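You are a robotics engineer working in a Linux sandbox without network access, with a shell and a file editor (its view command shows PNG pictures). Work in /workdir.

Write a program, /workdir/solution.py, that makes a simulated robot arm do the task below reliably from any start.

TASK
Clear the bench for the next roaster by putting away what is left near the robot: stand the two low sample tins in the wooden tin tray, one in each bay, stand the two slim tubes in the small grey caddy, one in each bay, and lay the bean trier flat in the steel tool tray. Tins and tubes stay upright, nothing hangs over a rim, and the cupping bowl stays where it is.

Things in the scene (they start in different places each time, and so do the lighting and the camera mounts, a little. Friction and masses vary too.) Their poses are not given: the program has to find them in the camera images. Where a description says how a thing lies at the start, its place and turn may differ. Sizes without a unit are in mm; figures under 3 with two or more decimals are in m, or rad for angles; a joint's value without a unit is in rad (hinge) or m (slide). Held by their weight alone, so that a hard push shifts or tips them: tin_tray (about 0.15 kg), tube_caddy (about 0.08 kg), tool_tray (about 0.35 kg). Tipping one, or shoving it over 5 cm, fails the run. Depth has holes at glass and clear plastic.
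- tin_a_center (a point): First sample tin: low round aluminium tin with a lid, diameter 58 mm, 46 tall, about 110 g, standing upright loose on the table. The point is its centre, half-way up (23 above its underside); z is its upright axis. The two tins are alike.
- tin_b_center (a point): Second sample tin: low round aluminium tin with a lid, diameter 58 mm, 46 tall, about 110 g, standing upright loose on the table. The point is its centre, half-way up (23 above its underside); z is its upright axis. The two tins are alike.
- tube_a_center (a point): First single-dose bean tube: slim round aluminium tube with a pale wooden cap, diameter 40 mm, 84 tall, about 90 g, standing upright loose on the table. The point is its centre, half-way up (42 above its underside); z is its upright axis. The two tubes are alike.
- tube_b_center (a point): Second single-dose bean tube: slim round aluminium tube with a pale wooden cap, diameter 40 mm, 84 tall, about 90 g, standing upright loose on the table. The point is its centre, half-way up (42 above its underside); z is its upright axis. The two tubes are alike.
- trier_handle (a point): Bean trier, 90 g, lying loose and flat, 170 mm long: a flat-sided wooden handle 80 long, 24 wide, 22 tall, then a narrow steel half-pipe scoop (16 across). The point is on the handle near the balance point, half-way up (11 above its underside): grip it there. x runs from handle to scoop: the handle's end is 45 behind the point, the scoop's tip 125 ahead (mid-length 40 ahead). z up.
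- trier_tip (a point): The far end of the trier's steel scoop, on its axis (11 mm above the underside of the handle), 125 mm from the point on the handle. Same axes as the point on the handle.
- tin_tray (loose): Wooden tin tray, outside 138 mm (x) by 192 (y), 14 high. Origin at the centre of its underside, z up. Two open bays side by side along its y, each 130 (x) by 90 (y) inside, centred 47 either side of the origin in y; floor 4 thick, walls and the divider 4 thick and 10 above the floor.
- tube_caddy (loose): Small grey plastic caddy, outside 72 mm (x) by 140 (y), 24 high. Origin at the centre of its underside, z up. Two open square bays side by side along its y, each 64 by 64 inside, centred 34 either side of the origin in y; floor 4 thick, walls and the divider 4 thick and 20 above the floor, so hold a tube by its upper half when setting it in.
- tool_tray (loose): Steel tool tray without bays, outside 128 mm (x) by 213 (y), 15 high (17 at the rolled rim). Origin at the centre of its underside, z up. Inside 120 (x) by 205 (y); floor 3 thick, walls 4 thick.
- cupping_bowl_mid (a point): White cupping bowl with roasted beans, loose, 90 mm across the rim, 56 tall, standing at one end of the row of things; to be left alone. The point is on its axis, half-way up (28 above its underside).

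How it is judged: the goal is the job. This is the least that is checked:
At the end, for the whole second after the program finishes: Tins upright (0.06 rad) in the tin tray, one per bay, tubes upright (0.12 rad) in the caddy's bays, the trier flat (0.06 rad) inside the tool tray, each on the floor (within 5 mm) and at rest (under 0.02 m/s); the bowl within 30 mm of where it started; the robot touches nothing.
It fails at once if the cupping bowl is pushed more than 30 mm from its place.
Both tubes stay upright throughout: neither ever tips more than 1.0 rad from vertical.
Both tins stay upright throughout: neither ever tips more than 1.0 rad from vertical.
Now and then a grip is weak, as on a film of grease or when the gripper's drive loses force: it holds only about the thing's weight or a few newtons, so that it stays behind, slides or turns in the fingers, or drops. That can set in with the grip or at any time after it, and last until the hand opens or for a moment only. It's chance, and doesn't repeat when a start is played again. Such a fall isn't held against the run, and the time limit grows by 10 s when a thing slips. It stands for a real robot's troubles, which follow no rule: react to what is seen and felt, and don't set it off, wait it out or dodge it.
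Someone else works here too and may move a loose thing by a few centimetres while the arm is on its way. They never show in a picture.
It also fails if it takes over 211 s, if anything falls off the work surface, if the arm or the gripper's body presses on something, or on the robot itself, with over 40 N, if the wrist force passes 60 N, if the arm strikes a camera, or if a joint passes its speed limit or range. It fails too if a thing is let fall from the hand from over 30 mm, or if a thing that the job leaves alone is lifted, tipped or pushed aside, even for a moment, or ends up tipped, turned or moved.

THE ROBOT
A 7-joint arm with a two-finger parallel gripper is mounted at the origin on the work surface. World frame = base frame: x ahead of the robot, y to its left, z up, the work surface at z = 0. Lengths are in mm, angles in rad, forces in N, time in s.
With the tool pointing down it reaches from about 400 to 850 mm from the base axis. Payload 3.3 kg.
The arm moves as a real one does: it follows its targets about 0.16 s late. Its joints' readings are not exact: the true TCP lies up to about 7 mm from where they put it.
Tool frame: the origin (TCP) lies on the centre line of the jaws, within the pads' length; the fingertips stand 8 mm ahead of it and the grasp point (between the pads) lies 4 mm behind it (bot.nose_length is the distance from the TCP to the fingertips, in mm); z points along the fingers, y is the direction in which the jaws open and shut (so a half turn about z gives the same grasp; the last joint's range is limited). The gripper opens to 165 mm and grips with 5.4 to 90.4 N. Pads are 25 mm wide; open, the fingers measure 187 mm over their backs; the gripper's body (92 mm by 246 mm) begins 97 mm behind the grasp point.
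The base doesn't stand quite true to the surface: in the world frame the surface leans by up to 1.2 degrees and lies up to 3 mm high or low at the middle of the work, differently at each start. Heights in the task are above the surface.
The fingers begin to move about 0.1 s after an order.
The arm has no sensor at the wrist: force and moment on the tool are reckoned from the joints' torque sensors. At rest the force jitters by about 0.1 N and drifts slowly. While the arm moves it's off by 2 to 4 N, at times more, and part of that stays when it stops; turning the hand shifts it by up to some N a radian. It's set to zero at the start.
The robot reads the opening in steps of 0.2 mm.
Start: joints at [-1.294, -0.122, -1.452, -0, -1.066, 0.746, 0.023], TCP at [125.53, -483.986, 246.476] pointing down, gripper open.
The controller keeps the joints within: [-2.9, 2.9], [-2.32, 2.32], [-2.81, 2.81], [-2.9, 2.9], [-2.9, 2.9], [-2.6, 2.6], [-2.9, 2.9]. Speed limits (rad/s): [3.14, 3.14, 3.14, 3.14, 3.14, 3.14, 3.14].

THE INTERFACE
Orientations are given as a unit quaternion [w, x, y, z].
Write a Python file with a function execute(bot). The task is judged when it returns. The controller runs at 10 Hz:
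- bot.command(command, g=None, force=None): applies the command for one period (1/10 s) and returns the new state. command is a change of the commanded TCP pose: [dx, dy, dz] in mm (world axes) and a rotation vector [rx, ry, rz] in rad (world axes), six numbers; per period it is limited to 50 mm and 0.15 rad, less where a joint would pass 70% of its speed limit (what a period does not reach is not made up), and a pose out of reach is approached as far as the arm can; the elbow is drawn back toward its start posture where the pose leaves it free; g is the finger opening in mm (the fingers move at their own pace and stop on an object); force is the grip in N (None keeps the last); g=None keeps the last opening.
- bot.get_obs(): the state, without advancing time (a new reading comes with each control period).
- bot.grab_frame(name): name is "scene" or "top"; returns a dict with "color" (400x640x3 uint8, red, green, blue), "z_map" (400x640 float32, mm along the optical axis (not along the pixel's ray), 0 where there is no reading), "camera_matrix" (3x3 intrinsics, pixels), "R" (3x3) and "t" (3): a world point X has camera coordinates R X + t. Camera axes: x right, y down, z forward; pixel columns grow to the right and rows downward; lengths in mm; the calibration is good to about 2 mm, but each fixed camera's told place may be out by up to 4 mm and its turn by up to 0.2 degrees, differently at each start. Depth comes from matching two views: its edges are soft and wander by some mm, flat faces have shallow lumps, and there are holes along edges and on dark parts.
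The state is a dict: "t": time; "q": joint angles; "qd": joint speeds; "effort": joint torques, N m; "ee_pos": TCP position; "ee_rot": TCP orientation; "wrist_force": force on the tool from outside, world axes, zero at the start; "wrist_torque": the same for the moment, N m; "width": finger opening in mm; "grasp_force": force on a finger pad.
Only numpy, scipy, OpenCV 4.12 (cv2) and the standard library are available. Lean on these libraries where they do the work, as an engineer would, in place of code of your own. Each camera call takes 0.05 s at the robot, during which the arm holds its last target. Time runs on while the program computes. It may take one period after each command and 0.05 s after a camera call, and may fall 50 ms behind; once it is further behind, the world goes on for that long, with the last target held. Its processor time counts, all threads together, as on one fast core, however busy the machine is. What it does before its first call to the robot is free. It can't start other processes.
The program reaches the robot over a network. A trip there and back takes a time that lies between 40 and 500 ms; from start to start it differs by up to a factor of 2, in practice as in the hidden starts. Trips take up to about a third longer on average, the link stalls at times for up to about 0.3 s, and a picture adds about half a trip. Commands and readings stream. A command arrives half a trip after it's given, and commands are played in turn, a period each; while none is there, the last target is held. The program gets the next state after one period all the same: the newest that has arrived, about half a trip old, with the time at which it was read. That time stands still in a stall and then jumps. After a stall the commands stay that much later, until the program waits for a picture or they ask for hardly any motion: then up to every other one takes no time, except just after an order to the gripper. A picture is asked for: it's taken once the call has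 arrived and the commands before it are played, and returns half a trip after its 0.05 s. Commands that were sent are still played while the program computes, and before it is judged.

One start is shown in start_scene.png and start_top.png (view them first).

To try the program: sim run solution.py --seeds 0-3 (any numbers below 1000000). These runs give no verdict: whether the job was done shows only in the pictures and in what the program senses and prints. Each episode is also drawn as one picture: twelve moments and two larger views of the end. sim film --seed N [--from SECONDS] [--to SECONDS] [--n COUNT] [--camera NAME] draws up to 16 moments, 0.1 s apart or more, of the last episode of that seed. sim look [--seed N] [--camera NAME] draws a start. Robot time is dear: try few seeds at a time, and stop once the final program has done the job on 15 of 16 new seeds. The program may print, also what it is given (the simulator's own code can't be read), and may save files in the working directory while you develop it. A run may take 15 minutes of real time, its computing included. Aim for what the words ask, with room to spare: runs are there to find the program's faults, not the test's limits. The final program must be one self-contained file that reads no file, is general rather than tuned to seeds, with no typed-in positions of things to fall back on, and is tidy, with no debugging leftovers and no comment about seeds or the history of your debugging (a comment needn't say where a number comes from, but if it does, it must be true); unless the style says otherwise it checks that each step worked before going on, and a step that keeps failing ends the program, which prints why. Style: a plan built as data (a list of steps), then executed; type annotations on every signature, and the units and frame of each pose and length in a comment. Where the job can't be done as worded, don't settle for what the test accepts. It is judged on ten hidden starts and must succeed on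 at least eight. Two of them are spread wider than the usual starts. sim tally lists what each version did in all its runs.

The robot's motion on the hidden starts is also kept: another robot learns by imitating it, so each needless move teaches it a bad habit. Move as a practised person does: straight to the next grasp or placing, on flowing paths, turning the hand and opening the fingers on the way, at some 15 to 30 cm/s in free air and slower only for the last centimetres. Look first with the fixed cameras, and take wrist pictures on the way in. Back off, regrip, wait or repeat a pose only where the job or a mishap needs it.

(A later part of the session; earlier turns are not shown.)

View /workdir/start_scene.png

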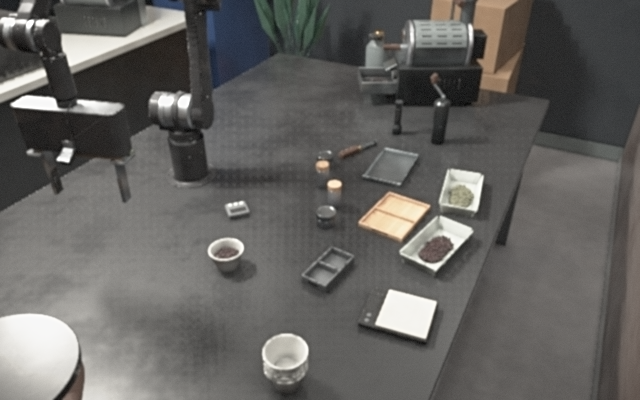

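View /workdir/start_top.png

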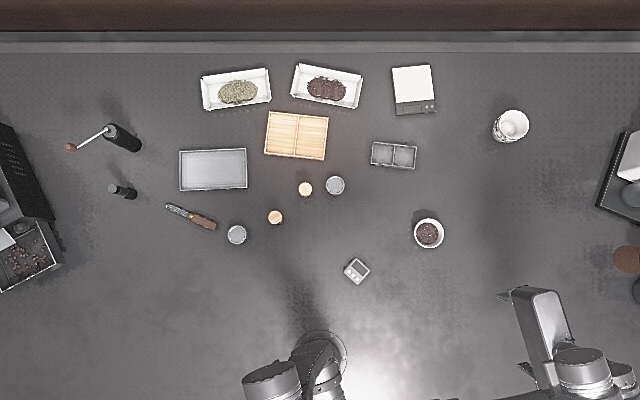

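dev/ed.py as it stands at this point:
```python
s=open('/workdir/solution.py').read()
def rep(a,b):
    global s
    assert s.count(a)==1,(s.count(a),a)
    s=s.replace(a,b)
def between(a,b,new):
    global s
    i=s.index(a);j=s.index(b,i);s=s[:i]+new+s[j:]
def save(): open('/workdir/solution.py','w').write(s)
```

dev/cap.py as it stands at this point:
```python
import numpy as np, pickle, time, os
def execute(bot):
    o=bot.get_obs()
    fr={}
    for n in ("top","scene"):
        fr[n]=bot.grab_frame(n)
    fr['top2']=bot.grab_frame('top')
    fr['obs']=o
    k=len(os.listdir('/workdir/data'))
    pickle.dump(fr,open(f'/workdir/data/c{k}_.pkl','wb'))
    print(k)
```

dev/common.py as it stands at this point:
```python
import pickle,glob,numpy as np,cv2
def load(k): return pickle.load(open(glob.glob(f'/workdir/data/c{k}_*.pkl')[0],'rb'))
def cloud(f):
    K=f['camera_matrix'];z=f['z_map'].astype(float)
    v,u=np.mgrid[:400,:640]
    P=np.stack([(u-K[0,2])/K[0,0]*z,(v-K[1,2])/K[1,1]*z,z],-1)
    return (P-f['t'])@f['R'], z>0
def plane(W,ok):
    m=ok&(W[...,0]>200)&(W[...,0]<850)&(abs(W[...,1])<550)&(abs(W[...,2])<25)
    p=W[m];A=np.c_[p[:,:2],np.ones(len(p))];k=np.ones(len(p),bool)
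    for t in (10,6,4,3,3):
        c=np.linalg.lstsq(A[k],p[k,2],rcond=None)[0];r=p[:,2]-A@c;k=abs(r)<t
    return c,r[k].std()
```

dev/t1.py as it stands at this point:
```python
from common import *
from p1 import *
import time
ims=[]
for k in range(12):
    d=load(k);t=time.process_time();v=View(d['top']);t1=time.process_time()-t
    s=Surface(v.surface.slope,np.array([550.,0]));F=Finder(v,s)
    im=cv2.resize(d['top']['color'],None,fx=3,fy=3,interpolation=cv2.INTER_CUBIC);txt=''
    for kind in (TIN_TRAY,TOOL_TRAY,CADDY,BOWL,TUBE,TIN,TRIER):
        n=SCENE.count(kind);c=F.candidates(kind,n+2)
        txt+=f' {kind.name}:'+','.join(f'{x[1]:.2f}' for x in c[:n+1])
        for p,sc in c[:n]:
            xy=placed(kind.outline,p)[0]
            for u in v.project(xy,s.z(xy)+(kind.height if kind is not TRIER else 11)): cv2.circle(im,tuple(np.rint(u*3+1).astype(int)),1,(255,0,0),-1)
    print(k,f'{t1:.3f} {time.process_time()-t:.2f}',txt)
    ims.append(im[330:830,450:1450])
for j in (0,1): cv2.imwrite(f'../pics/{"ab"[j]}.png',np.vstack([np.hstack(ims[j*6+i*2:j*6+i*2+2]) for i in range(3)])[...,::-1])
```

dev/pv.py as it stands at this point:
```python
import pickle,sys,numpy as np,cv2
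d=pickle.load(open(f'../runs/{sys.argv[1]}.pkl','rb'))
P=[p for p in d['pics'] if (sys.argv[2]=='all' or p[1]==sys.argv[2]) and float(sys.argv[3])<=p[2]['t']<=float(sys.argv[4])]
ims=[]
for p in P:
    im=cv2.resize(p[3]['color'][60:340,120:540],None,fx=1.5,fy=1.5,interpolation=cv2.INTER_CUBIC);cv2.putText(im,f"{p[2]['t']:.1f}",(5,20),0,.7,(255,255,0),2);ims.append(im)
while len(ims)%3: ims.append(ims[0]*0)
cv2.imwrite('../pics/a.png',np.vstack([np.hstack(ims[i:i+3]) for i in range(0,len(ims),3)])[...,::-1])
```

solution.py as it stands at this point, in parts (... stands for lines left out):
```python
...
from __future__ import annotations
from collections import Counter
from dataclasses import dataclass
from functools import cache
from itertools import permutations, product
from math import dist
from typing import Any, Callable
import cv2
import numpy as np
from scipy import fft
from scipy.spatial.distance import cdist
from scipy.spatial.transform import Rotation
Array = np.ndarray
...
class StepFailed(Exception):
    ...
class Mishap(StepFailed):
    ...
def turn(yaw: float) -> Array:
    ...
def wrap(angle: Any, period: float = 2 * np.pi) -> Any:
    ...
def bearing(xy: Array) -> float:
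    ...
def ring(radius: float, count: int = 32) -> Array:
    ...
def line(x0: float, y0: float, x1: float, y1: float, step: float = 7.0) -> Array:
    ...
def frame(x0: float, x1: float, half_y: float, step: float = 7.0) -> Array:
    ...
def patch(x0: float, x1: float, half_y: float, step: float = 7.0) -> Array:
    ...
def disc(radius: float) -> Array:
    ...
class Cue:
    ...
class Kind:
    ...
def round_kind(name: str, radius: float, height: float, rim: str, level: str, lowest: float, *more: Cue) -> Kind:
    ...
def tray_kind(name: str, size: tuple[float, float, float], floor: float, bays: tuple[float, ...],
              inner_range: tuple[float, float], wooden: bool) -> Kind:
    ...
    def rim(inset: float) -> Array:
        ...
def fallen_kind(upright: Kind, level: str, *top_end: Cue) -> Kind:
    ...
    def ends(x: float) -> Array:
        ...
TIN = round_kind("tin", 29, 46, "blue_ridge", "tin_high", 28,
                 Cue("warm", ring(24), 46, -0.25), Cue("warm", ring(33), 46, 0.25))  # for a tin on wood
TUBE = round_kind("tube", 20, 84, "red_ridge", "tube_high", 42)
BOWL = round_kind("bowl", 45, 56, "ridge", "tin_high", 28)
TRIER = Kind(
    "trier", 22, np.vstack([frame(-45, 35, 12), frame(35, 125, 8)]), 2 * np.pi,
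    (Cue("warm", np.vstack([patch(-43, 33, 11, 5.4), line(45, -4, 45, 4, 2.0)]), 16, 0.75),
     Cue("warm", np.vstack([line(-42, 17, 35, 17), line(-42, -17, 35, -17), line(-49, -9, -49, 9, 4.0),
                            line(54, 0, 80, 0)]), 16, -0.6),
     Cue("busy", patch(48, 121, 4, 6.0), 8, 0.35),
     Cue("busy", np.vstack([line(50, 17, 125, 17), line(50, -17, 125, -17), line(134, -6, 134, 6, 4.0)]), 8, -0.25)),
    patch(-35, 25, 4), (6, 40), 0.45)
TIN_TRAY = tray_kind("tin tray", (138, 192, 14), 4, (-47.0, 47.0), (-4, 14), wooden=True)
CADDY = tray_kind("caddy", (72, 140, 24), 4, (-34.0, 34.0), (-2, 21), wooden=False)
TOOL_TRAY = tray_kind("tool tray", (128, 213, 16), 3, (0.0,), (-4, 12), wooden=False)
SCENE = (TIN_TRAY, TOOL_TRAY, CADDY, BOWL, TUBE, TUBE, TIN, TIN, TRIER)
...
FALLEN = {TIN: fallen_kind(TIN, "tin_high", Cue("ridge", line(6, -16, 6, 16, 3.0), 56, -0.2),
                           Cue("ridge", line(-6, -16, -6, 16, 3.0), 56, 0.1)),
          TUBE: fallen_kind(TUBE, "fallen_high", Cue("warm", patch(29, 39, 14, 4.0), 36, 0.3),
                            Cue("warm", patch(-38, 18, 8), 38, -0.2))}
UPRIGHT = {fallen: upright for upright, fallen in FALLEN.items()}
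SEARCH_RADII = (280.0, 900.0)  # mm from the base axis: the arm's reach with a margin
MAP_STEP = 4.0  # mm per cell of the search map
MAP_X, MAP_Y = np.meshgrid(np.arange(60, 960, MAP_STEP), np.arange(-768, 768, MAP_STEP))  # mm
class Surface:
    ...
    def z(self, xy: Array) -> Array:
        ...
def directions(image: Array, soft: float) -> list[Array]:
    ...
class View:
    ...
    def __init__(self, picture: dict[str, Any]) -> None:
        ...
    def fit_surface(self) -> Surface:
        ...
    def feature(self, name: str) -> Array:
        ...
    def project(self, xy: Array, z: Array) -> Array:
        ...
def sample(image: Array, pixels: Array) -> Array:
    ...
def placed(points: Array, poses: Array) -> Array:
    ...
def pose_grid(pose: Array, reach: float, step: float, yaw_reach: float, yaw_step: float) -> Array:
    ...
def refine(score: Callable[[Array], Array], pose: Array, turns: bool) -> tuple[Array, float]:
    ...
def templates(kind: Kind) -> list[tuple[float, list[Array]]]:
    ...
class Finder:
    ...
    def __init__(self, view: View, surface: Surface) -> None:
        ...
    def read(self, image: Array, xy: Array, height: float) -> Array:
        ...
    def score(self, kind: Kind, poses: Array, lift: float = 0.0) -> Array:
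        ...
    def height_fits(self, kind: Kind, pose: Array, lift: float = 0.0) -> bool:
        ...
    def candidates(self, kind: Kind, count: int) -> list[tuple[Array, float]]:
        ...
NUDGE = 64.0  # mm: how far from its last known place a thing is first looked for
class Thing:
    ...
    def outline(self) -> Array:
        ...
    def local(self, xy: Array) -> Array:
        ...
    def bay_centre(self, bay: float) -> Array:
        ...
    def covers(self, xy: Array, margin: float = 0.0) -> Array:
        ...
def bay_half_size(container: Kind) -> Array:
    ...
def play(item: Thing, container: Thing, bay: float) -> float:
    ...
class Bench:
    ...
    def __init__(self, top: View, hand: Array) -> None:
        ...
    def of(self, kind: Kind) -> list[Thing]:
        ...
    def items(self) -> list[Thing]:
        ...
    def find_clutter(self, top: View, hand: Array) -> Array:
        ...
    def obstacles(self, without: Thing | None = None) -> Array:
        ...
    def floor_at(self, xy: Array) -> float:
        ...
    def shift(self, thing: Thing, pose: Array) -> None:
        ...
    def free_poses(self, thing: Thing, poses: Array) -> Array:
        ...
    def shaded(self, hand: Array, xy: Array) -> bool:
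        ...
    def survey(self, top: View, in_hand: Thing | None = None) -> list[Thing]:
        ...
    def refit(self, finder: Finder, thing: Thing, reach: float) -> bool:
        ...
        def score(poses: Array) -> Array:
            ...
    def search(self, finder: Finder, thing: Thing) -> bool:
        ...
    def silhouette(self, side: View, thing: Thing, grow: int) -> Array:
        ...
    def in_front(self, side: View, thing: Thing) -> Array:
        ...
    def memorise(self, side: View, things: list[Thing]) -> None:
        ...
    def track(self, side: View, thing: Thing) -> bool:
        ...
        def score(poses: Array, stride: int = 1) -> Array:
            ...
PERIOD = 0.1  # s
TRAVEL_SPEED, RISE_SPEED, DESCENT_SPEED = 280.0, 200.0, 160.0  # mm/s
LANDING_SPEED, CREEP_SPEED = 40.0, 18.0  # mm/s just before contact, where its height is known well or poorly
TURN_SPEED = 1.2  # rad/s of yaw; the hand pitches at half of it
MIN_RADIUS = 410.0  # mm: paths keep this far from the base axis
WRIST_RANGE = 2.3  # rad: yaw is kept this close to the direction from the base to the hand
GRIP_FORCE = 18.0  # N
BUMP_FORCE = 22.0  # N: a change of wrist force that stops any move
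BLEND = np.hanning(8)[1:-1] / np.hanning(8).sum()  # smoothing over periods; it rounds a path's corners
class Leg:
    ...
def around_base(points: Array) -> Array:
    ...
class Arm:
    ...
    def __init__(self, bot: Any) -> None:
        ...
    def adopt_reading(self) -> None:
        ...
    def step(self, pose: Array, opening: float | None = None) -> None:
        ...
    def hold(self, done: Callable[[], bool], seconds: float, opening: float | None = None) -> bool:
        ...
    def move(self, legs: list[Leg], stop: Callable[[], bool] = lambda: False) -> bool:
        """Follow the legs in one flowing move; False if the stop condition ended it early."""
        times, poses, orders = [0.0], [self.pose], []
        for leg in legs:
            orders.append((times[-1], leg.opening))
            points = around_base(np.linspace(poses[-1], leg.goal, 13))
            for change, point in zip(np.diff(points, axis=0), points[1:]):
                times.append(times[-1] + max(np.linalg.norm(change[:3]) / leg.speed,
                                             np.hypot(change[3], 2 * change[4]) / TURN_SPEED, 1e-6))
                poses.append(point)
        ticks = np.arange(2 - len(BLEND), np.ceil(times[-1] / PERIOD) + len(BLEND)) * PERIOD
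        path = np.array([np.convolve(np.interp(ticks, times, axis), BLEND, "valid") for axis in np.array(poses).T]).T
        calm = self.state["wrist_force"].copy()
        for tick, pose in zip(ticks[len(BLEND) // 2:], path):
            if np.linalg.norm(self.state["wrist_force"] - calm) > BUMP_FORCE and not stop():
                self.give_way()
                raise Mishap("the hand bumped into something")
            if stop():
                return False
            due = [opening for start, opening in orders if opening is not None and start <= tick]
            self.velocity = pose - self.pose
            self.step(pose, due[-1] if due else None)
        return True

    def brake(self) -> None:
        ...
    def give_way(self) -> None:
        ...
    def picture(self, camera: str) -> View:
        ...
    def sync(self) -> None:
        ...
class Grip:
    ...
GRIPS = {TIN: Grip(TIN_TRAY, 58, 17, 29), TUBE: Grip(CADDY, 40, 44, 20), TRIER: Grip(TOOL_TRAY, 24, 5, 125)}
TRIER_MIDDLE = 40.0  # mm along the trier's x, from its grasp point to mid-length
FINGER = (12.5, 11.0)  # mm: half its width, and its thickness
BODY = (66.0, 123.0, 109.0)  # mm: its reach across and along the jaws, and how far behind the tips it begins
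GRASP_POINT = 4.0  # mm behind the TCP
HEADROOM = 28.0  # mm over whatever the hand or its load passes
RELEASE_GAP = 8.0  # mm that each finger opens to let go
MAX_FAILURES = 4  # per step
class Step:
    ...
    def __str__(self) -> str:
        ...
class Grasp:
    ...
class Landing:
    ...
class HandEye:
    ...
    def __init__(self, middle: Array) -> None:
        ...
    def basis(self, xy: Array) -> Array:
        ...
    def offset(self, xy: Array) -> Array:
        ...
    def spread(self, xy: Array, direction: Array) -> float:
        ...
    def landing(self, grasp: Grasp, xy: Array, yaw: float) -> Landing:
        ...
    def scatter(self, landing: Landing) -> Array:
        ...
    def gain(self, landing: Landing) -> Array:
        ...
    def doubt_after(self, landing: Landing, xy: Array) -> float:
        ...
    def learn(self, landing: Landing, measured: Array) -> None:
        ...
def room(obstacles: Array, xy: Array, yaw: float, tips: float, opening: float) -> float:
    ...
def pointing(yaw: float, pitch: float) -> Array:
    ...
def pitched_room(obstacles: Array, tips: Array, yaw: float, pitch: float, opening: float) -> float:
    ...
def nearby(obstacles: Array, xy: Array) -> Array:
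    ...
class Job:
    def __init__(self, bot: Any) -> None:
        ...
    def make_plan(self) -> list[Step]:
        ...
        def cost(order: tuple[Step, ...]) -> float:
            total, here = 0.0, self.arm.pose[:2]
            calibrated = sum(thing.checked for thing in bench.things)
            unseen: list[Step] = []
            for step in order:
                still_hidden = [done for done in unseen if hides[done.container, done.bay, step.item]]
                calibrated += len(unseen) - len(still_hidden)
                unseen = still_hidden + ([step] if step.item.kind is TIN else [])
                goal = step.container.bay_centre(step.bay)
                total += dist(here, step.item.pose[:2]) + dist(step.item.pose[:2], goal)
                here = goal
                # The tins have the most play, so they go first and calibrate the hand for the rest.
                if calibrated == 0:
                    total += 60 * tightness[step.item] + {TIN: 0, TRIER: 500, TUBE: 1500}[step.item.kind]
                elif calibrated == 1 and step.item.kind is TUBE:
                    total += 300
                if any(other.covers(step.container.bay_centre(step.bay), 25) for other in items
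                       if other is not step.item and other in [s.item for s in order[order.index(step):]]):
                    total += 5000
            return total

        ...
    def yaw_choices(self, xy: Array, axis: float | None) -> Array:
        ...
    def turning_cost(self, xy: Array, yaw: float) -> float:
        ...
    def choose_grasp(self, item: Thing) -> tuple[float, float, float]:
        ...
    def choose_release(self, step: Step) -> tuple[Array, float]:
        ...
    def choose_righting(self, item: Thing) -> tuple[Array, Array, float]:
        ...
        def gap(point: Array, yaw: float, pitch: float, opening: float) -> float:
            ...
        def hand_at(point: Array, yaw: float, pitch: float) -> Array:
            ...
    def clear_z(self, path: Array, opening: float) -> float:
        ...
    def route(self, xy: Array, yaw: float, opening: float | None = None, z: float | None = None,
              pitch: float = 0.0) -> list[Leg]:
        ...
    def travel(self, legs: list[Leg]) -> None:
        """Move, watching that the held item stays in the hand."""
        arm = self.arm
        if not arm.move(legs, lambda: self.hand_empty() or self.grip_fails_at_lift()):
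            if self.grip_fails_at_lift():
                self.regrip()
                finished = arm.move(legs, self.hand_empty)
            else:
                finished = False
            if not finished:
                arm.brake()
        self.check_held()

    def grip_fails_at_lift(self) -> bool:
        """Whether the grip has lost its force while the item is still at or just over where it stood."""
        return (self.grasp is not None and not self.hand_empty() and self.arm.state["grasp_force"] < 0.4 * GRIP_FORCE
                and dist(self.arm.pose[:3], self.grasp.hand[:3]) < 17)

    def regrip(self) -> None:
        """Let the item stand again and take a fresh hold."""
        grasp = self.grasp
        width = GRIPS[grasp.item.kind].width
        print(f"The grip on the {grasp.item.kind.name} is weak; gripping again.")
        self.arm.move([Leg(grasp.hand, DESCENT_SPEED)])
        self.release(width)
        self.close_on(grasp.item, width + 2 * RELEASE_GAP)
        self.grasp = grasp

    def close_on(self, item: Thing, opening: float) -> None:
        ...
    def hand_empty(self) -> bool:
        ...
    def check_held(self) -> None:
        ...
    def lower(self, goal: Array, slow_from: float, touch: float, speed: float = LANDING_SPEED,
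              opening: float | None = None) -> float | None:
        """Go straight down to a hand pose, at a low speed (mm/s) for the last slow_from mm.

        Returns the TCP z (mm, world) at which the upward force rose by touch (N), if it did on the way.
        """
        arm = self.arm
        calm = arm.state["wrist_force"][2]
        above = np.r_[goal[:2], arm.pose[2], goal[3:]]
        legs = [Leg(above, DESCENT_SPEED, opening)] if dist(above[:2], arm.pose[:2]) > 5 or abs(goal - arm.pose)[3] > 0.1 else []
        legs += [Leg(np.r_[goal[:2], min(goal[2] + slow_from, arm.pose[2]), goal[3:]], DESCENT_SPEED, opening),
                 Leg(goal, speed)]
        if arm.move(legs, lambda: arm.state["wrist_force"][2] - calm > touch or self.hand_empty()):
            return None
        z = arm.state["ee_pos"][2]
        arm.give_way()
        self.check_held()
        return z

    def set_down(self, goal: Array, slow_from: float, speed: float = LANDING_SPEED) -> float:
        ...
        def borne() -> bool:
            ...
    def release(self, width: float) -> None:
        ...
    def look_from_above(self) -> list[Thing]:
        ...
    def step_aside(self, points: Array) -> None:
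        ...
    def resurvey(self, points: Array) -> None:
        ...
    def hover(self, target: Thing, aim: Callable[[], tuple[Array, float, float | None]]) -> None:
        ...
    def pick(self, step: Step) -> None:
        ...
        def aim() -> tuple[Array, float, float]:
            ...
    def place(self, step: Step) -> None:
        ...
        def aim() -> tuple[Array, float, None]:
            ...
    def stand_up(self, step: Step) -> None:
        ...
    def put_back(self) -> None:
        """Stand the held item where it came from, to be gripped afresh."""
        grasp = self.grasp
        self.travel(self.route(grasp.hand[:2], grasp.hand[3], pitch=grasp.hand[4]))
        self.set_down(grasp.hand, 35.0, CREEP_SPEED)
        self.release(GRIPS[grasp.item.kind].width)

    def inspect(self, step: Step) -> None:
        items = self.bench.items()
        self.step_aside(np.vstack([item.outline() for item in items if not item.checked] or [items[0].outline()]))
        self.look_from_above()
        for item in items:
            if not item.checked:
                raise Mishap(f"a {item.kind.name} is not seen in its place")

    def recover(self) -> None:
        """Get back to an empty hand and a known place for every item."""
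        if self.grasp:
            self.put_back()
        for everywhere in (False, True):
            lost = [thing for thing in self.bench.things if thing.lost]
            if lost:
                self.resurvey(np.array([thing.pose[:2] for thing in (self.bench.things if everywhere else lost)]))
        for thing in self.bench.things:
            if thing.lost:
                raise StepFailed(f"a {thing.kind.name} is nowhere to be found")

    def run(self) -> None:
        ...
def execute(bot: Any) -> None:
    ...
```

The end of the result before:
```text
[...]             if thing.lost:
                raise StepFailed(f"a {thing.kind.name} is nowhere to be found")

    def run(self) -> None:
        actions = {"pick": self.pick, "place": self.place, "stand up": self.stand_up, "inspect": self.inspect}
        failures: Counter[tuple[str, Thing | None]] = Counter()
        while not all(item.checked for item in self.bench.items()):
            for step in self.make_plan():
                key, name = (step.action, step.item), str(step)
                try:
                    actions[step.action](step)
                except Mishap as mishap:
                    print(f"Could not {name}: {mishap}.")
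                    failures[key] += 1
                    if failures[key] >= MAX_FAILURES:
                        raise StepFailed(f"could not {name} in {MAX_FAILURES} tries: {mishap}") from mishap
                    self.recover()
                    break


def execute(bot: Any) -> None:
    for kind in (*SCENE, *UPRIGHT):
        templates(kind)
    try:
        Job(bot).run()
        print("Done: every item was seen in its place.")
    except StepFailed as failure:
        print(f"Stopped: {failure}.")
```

```bash
cd /workdir/dev; python3 - <<'E'
from ed import *
rep('''        calm = self.state["wrist_force"].copy()
''','''        calm, self.velocity = self.state["wrist_force"].copy(), np.zeros(5)
''')
between("    def grip_fails_at_lift","    def regrip",'''    def grip_fails_at_lift(self) -> bool:
        """Whether the grip has lost its force before the fingers can have slid off the item where it stood."""
        if self.grasp is None or self.hand_empty():
            return False
        kind = self.grasp.item.kind
        return (self.arm.state["grasp_force"] < 0.4 * GRIP_FORCE
                and dist(self.arm.pose[:3], self.grasp.hand[:3]) < 0.55 * (kind.height - GRIPS[kind].tips))

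''')
between("        if not arm.move(legs, lambda: self.hand_empty() or self.grip_f","        self.check_held()",'''        finished = arm.move(legs, lambda: self.hand_empty() or self.grip_fails_at_lift())
        if not finished and self.grip_fails_at_lift():
            self.regrip()
            finished = arm.move(legs, self.hand_empty)
        if not finished:
            arm.brake()
''')
between("    def inspect(self","    def recover(",'''    def inspect(self, step: Step) -> None:
        """Withdraw the hand and look at what has not been seen in its bay yet."""
        items = self.bench.items()
        for margin in (0.0, 80.0):
            unseen = [item for item in items if item.holder and not item.checked]
            if unseen:
                points = np.vstack([item.outline() for item in items if item.holder in [u.holder for u in unseen]])
                self.step_aside(np.vstack([points + shift for shift in ring(margin, 6)]))
                self.look_from_above()
        for item in items:
            if not item.checked:
                raise Mishap(f"a {item.kind.name} is not seen in its place")

''')
rep('''        legs = [Leg(above, DESCENT_SPEED, opening)] if dist(above[:2], arm.pose[:2]) > 5 or abs(goal - arm.pose)[3] > 0.1 else []
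''','''        aligned = dist(goal[:2], arm.pose[:2]) < 5 and abs(goal[3] - arm.pose[3]) < 0.1
        legs = [] if aligned else [Leg(above, DESCENT_SPEED, opening)]
''')
rep('''                if any(other.covers(step.container.bay_centre(step.bay), 25) for other in items
                       if other is not step.item and other in [s.item for s in order[order.index(step):]]):
''','''                if any(later.item.covers(goal, 25) for later in order[index + 1:]):
''')
rep("            for step in order:\n","            for index, step in enumerate(order):\n")
save()
E
cd ..; time (for s in $(seq 100 147); do p=$(sim look --seed $s --camera top | awk '{print $2}'); cp $p data/l$s.png; done); python3 - <<'E'
import cv2,numpy as np
ims=[cv2.imread(f'/workdir/data/l{s}.png') for s in range(100,148)];print(ims[0].shape)
o=[]
for s,i in zip(range(100,148),ims):
    i=cv2.resize(cv2.resize(i,(640,400))[40:330,80:560],(320,193),interpolation=cv2.INTER_AREA);cv2.putText(i,str(s),(3,188),0,.5,(0,255,255));o.append(i)
cv2.imwrite('/workdir/pics/a.png',np.vstack([np.hstack(o[i:i+6]) for i in range(0,48,6)]))
E
```

View /workdir/pics/a.png

```text
(400, 640, 3)

real	6m6.011s
user	0m3.438s
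sys	0m1.473s
```

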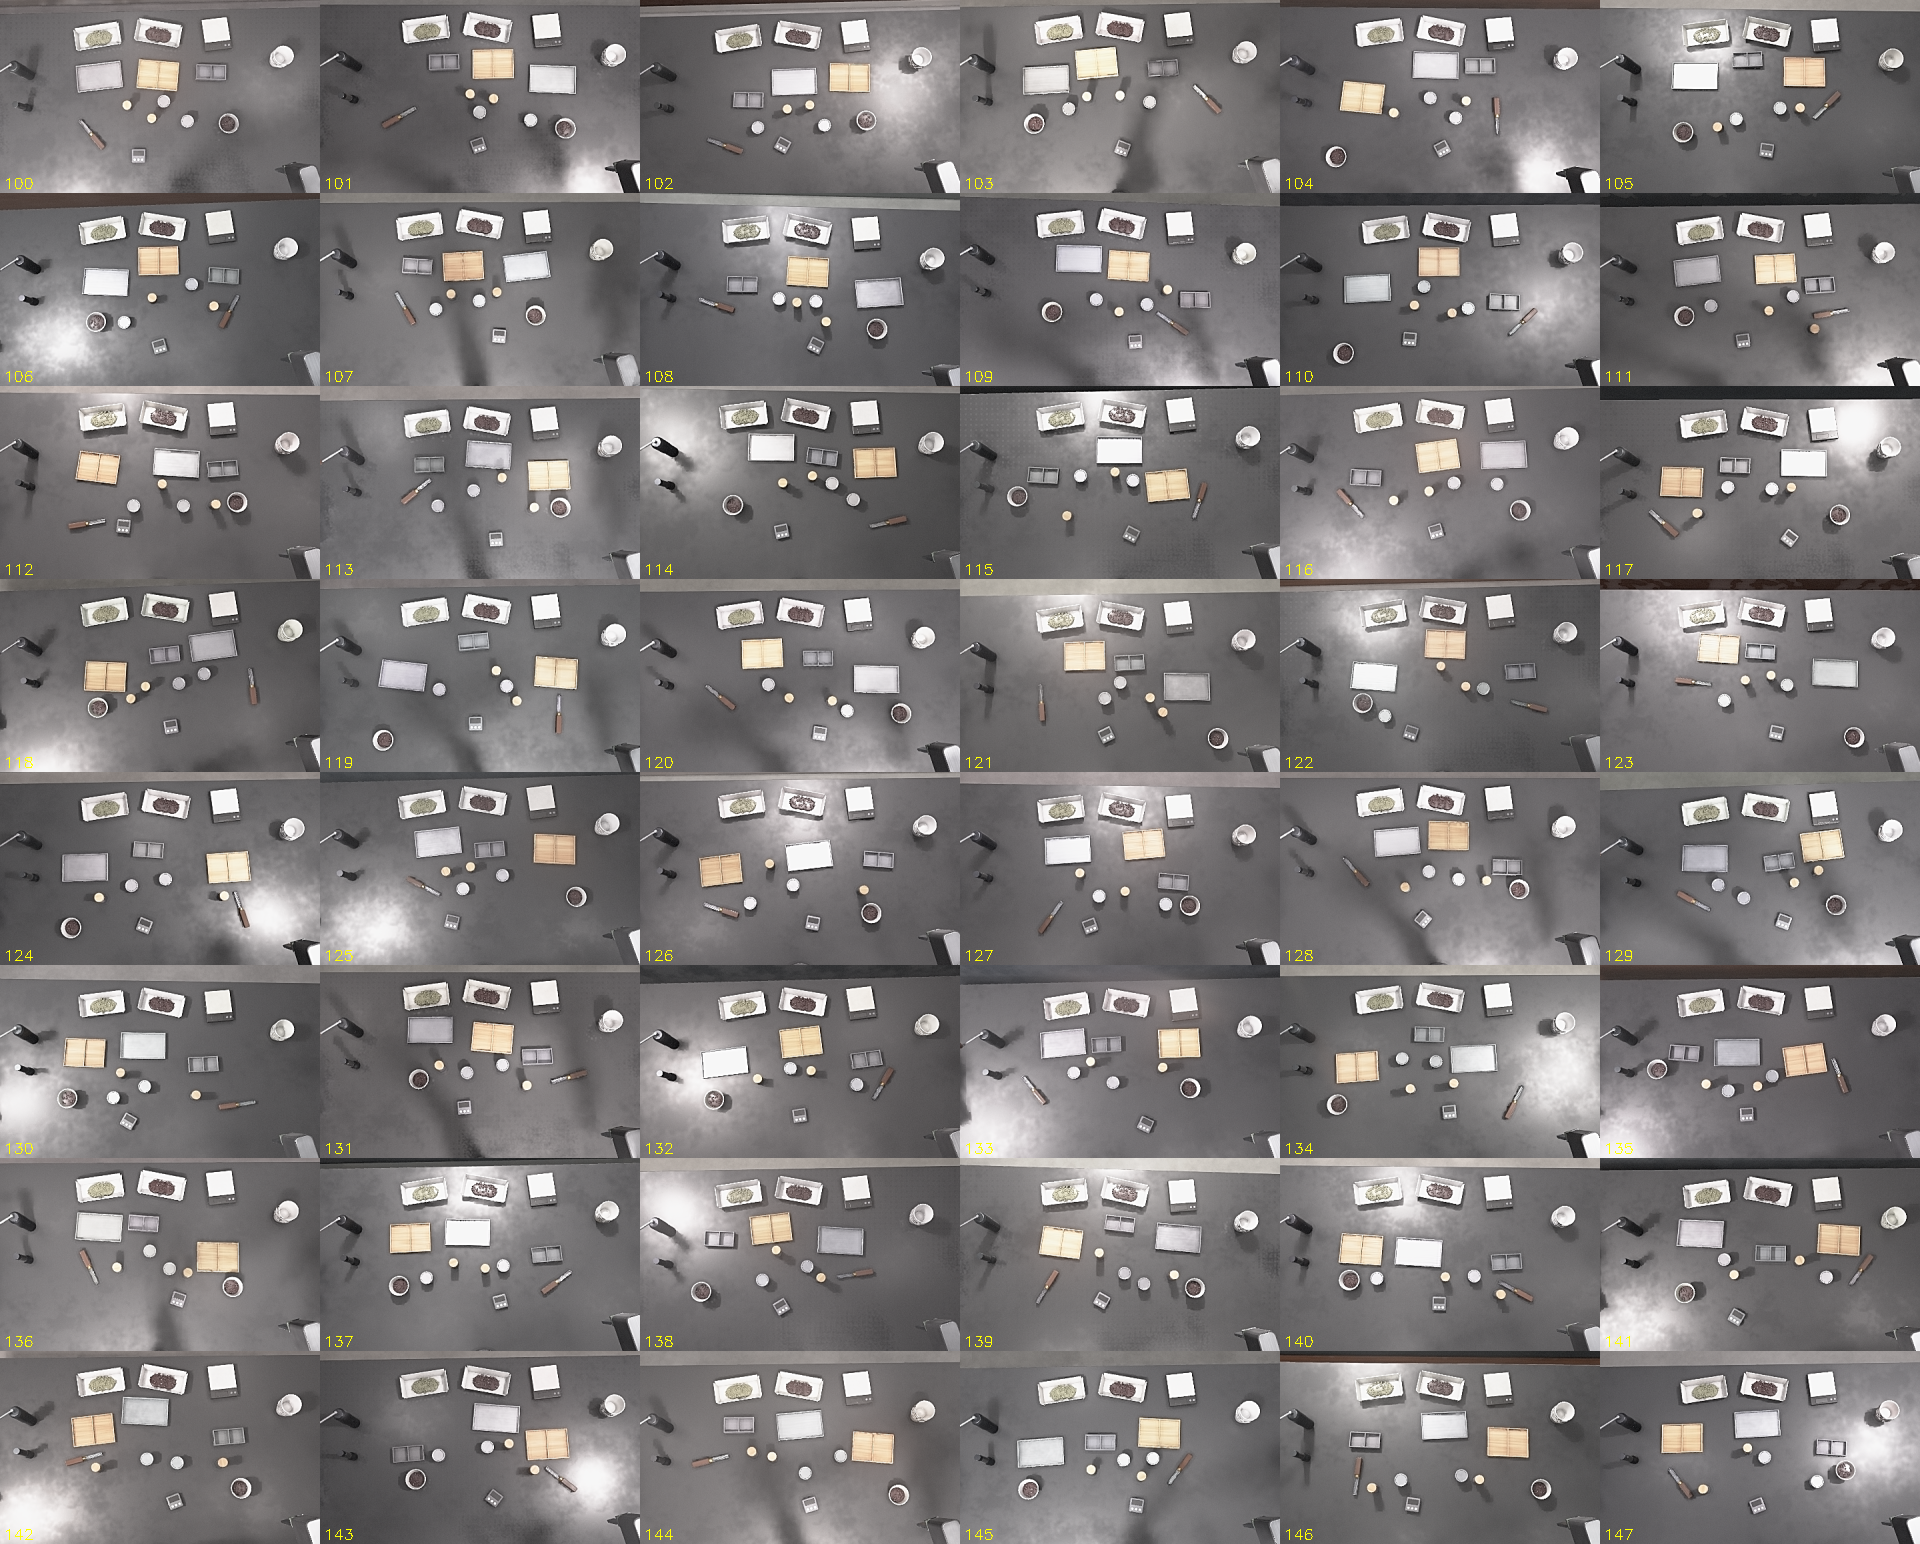

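```bash
cd /workdir; mkdir -p looks; mv data/l*.png looks/; sed -i "/top2/d" dev/cap.py; for s in 105 115 117 122 124 132 143 147 113 123; do sim run dev/cap.py --seeds $s | grep -v peaks|tr '\n' ' '; done; cd dev; cat > t8.py <<'E'
import sys;sys.path.insert(0,'/workdir')
from common import *
from solution import *
ims=[]
for k in range(int(sys.argv[1]),22):
    d=load(k);v=View(d['top'])
    try: B=Bench(v,d['obs']['ee_pos'])
    except StepFailed as e: print(k,e);B=None
    F=Finder(v,Surface(v.surface.slope,np.array([520.,0])));txt=''
    for kind in dict.fromkeys(SCENE):
        c=F.candidates(kind,10);n=SCENE.count(kind)
        rest=[x for x in c[n:] if not B or not any(t.covers(x[0][:2]) for t in B.things)]
        txt+=f' {kind.name}:'+','.join(f'{x[1]:.2f}' for x in c[:n])+(f'({rest[0][1]:.2f})' if rest else '')
    print(k,txt)
    im=cv2.resize(d['top']['color'],None,fx=2,fy=2,interpolation=cv2.INTER_CUBIC)
    for t in B.things if B else []:
        xy=t.outline()
        for u in v.project(xy,B.surface.z(xy)+t.kind.height): cv2.circle(im,tuple(np.rint(u*2+.5).astype(int)),1,(255,0,0),-1)
    ims.append(im[190:560,300:980])
ims=ims[-10:]+[ims[0]*0]*2
cv2.imwrite('../pics/a.png',np.vstack([np.hstack(ims[i:i+3]) for i in range(0,12,3)])[...,::-1])
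E
echo; python3 t8.py 0
```

View /workdir/pics/a.png

```text
seed 105: ran (2.32 s)   printed:     12 1 run seed 115: ran (2.18 s)   printed:     13 1 run seed 117: ran (2.27 s)   printed:     14 1 run seed 122: ran (2.32 s)   printed:     15 1 run seed 124: ran (2.33 s)   printed:     16 1 run seed 132: ran (2.27 s)   printed:     17 1 run seed 143: ran (2.5 s)   printed:     18 1 run seed 147: ran (2.45 s)   printed:     19 1 run seed 113: ran (2.61 s)   printed:     20 1 run seed 123: ran (2.27 s)   printed:     21 1 run 
0  tin tray:0.93 tool tray:0.60(0.23) caddy:0.77(0.25) bowl:0.89(0.11) tube:0.93,0.93(0.40) tin:0.91,0.86(0.22) trier:0.69
1  tin tray:0.90 tool tray:0.62(0.22) caddy:0.67 bowl:0.88(0.46) tube:0.95,0.91(0.38) tin:0.94,0.87(0.22) trier:0.70(0.46)
2  tin tray:0.91 tool tray:0.63(0.26) caddy:0.76 bowl:0.90 tube:0.96,0.89(0.44) tin:0.90,0.85(0.16) trier:0.73
3  tin tray:0.98 tool tray:0.59(0.23) caddy:0.70(0.23) bowl:0.88(0.13) tube:0.94,0.91(0.43) tin:0.90,0.88(0.23) trier:0.73
4  tin tray:0.89 tool tray:0.63(0.24) caddy:0.67(0.25) bowl:0.87(0.10) tube:0.93,0.90(0.42) tin:0.92,0.92(0.22) trier:0.73(0.45)
5  tin tray:0.95(0.35) tool tray:0.58(0.28) caddy:0.71(0.25) bowl:0.87 tube:0.95,0.90(0.44) tin:0.89,0.89(0.21) trier:0.73(0.44)
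6  tin tray:0.86 tool tray:0.63(0.24) caddy:0.76(0.24) bowl:0.82(0.10) tube:0.94,0.90(0.44) tin:0.89,0.88(0.19) trier:0.69
7  tin tray:0.85 tool tray:0.61(0.20) caddy:0.76 bowl:0.91(0.11) tube:0.95,0.94(0.39) tin:0.93,0.92(0.20) trier:0.75(0.47)
8  tin tray:0.99(0.30) tool tray:0.59(0.23) caddy:0.73(0.26) bowl:0.90 tube:0.92,0.90(0.43) tin:0.93,0.91(0.21) trier:0.68(0.43)
9  tin tray:0.97 tool tray:0.63(0.24) caddy:0.78 bowl:0.89(0.11) tube:0.93,0.92(0.36) tin:0.89,0.88(0.22) trier:0.72(0.47)
10  tin tray:0.96 tool tray:0.51(0.27) caddy:0.78 bowl:0.85(0.13) tube:0.95,0.93(0.44) tin:0.92,0.88(0.19) trier:0.65(0.41)
11  tin tray:0.84 tool tray:0.57(0.21) caddy:0.74 bowl:0.93 tube:0.95,0.95(0.45) tin:0.92,0.90(0.22) trier:0.70(0.45)
12  tin tray:0.94 tool tray:0.52(0.30) caddy:0.62(0.25) bowl:0.91 tube:0.94,0.94(0.39) tin:0.91,0.90(0.21) trier:0.68(0.42)
13  tin tray:0.94 tool tray:0.57(0.22) caddy:0.76(0.26) bowl:0.87(0.11) tube:0.92,0.90(0.47) tin:0.92,0.89(0.19) trier:0.74
14  tin tray:1.02 tool tray:0.59(0.23) caddy:0.78 bowl:0.83(0.30) tube:0.91,0.88(0.39) tin:0.93,0.89(0.19) trier:0.70(0.46)
15  tin tray:0.89 tool tray:0.56(0.27) caddy:0.73 bowl:0.83(0.13) tube:0.91,0.91(0.45) tin:0.92,0.88(0.18) trier:0.62
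16  tin tray:0.90(0.34) tool tray:0.61(0.25) caddy:0.78(0.27) bowl:0.88 tube:0.91,0.90(0.40) tin:0.91,0.90(0.18) trier:0.71(0.45)
17 could not find every tool tray
17  tin tray:0.98(0.65) tool tray:0.46(0.27) caddy:0.77(0.48) bowl:0.79(0.28) tube:0.94,0.91(0.46) tin:0.92,0.90(0.35) trier:0.69(0.54)
18  tin tray:0.92(0.37) tool tray:0.59(0.25) caddy:0.75(0.27) bowl:0.93 tube:0.94,0.93(0.41) tin:0.93,0.92(0.19) trier:0.57
19  tin tray:0.99 tool tray:0.58(0.22) caddy:0.63(0.27) bowl:0.80(0.12) tube:0.93,0.93(0.39) tin:0.92,0.86(0.21) trier:0.65
20  tin tray:0.86 tool tray:0.61(0.22) caddy:0.72(0.25) bowl:0.84(0.12) tube:0.92,0.89(0.44) tin:0.91,0.90(0.18) trier:0.69(0.41)
21  tin tray:0.71(0.31) tool tray:0.57(0.27) caddy:0.74 bowl:0.87(0.12) tube:0.96,0.88(0.46) tin:0.92,0.91(0.20) trier:0.74(0.46)
```

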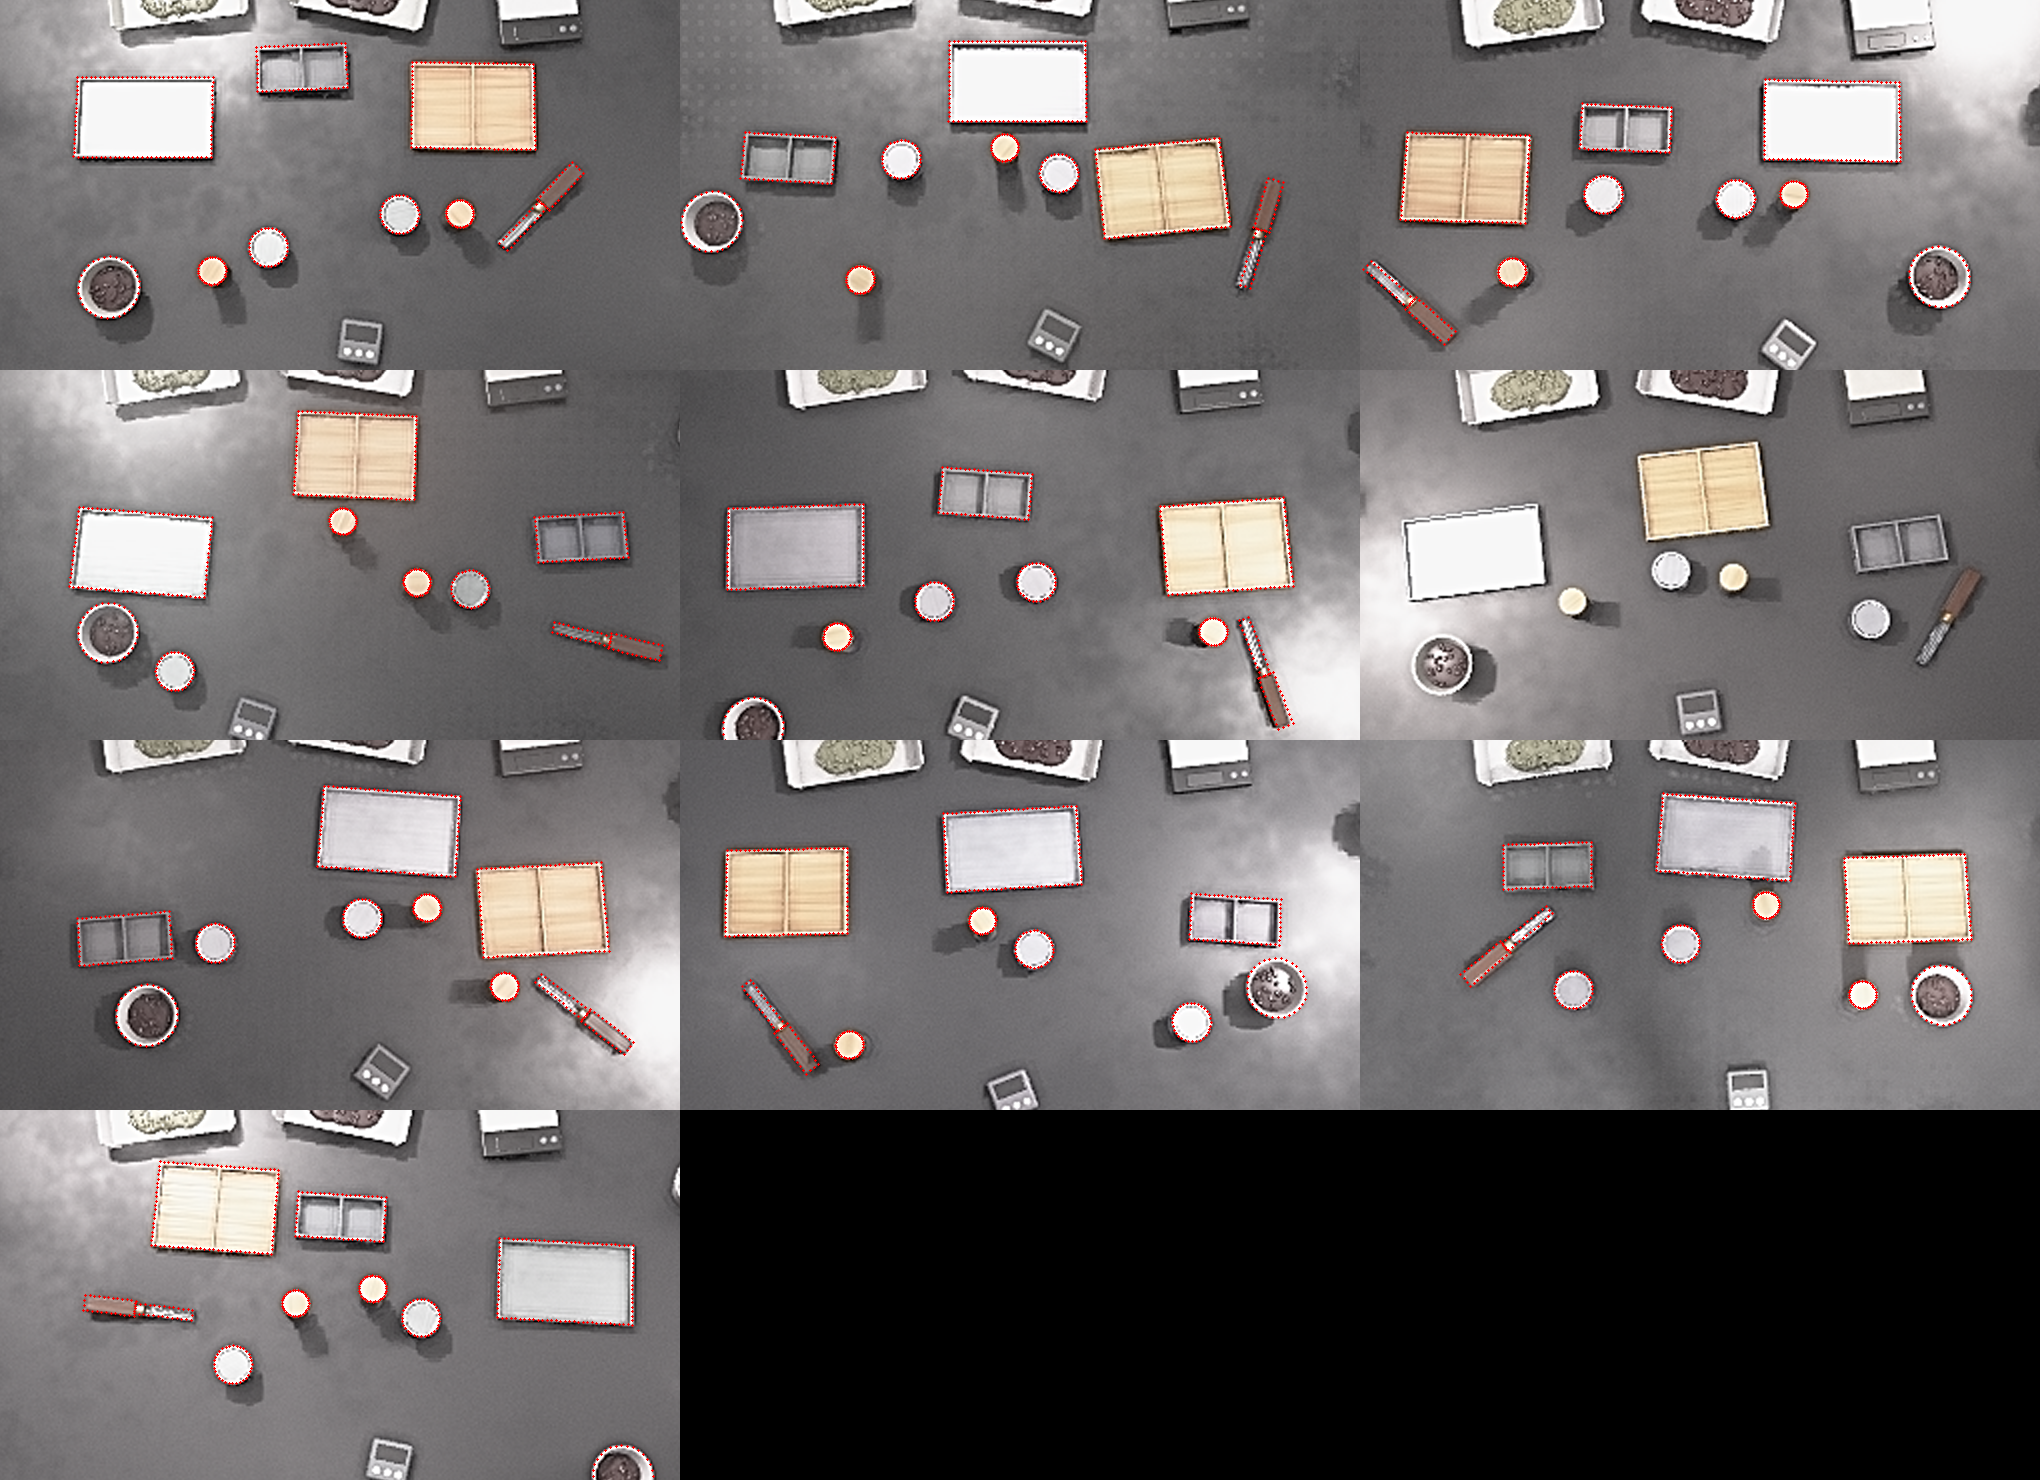

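```bash
cd /workdir/dev; cat > t9.py <<'E'
import sys;sys.path.insert(0,'/workdir')
from common import *
from solution import *
np.set_printoptions(suppress=True,precision=2)
for k in range(22):
    d=load(k);v=View(d['top']);F=Finder(v,Surface(v.surface.slope,v.surface.middle));hf=F.height_fits;o=[]
    F.height_fits=lambda *a:True
    for kind in (TIN_TRAY,TOOL_TRAY,CADDY,TRIER):
        c=F.candidates(kind,12);H=lambda q:np.percentile(F.read(v.height,placed(kind.inner,q),kind.height),40)
        o.append(f'{kind.name} {c[0][1]:.2f} h={H(c[0][0]):.1f}')
        if k==17 and kind is TOOL_TRAY or k in(1,9,18) and kind is TRIER: print('   ',[(q.round(2).tolist(),round(s,2),round(float(H(q)))) for q,s in c[:7]])
    print(k,*o,sep=' | ')
v=View(load(17)['top']);F=Finder(v,Surface(v.surface.slope,v.surface.middle));print(F.candidates(TOOL_TRAY,4))
E
python3 t9.py
```

```text
0 | tin tray 0.93 h=3.3 | tool tray 0.60 h=2.1 | caddy 0.77 h=4.6 | trier 0.69 h=20.6
    [([424.0, 445.5, 5.12], 0.7, 19), ([452.0, -391.1, 1.81], 0.58, 1), ([477.5, -415.1, 0.01], 0.58, 3), ([432.9, -272.0, 4.74], 0.57, 2), ([568.9, -372.0, 1.6], 0.57, 0), ([556.0, -258.9, 4.91], 0.56, 3), ([458.0, -238.5, 0.16], 0.52, 3)]
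1 | tin tray 0.89 h=1.6 | tool tray 0.61 h=1.8 | caddy 0.67 h=5.6 | trier 0.70 h=18.7
2 | tin tray 0.91 h=3.8 | tool tray 0.63 h=1.3 | caddy 0.76 h=7.4 | trier 0.73 h=18.8
3 | tin tray 0.98 h=2.3 | tool tray 0.60 h=0.6 | caddy 0.70 h=3.5 | trier 0.73 h=19.0
4 | tin tray 0.90 h=4.1 | tool tray 0.63 h=1.4 | caddy 0.67 h=5.8 | trier 0.73 h=19.3
5 | tin tray 0.95 h=2.7 | tool tray 0.58 h=1.6 | caddy 0.71 h=2.4 | trier 0.73 h=21.6
6 | tin tray 0.86 h=2.6 | tool tray 0.63 h=1.6 | caddy 0.76 h=2.1 | trier 0.68 h=17.1
7 | tin tray 0.85 h=2.7 | tool tray 0.61 h=2.1 | caddy 0.76 h=5.3 | trier 0.75 h=19.4
8 | tin tray 0.99 h=2.9 | tool tray 0.59 h=2.1 | caddy 0.73 h=5.9 | trier 0.68 h=20.0
    [([442.0, 260.9, 1.45], 0.72, 18), ([733.4, -127.1, 1.54], 0.61, 3), ([610.0, -133.1, 1.7], 0.58, 3), ([726.0, -11.5, 4.87], 0.57, 5), ([603.4, -23.4, 4.71], 0.57, 4), ([630.6, 10.0, 0.15], 0.57, 0), ([730.9, -94.3, 1.54], 0.54, 2)]
9 | tin tray 0.97 h=1.2 | tool tray 0.62 h=2.0 | caddy 0.78 h=4.2 | trier 0.72 h=17.8
10 | tin tray 0.96 h=2.7 | tool tray 0.51 h=1.6 | caddy 0.77 h=4.5 | trier 0.65 h=22.3
11 | tin tray 0.83 h=1.8 | tool tray 0.57 h=2.0 | caddy 0.74 h=4.7 | trier 0.70 h=16.3
12 | tin tray 0.93 h=3.6 | tool tray 0.52 h=1.5 | caddy 0.62 h=4.5 | trier 0.68 h=18.5
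13 | tin tray 0.94 h=3.9 | tool tray 0.57 h=0.6 | caddy 0.76 h=6.1 | trier 0.74 h=20.8
14 | tin tray 1.02 h=3.5 | tool tray 0.59 h=2.8 | caddy 0.78 h=4.1 | trier 0.70 h=18.7
15 | tin tray 0.89 h=2.9 | tool tray 0.55 h=2.3 | caddy 0.73 h=4.4 | trier 0.62 h=21.7
16 | tin tray 0.91 h=3.3 | tool tray 0.60 h=1.8 | caddy 0.78 h=2.2 | trier 0.71 h=22.7
    [([558.6, 355.5, 0.1], 0.35, 2), ([564.5, 393.3, 0.1], 0.27, 1), ([849.4, -16.0, 2.94], 0.27, 7), ([864.0, -19.4, 2.94], 0.24, 7), ([560.5, 338.0, 0.1], 0.23, 2), ([845.4, -36.1, 2.94], 0.22, 6), ([634.6, -309.5, 1.68], 0.21, 1)]
17 | tin tray 0.98 h=3.2 | tool tray 0.35 h=2.0 | caddy 0.77 h=4.9 | trier 0.69 h=21.3
    [([476.9, -238.9, 4.7], 0.57, 8), ([357.4, -379.4, 0.88], 0.57, 16), ([604.6, -353.5, 1.52], 0.55, 5), ([579.0, -382.5, 3.26], 0.54, 2), ([602.5, -234.5, 4.82], 0.54, 4), ([512.0, -384.6, 6.24], 0.53, 4), ([604.6, -318.0, 1.53], 0.52, 4)]
18 | tin tray 0.92 h=4.0 | tool tray 0.60 h=2.3 | caddy 0.76 h=6.3 | trier 0.57 h=7.7
19 | tin tray 1.00 h=4.5 | tool tray 0.59 h=1.6 | caddy 0.63 h=5.4 | trier 0.65 h=16.5
20 | tin tray 0.86 h=1.8 | tool tray 0.61 h=2.0 | caddy 0.72 h=2.6 | trier 0.69 h=19.0
21 | tin tray 0.71 h=2.3 | tool tray 0.57 h=2.0 | caddy 0.74 h=2.3 | trier 0.74 h=18.9
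[(array([558.6, 355.5,   0.1]), 0.35356298089027405), (array([849.4 , -16.  ,   2.94]), 0.2694368064403534), (array([864.  , -19.4 ,   2.94]), 0.2417704463005066), (array([560.5, 338. ,   0.1]), 0.23212739825248718)]
```

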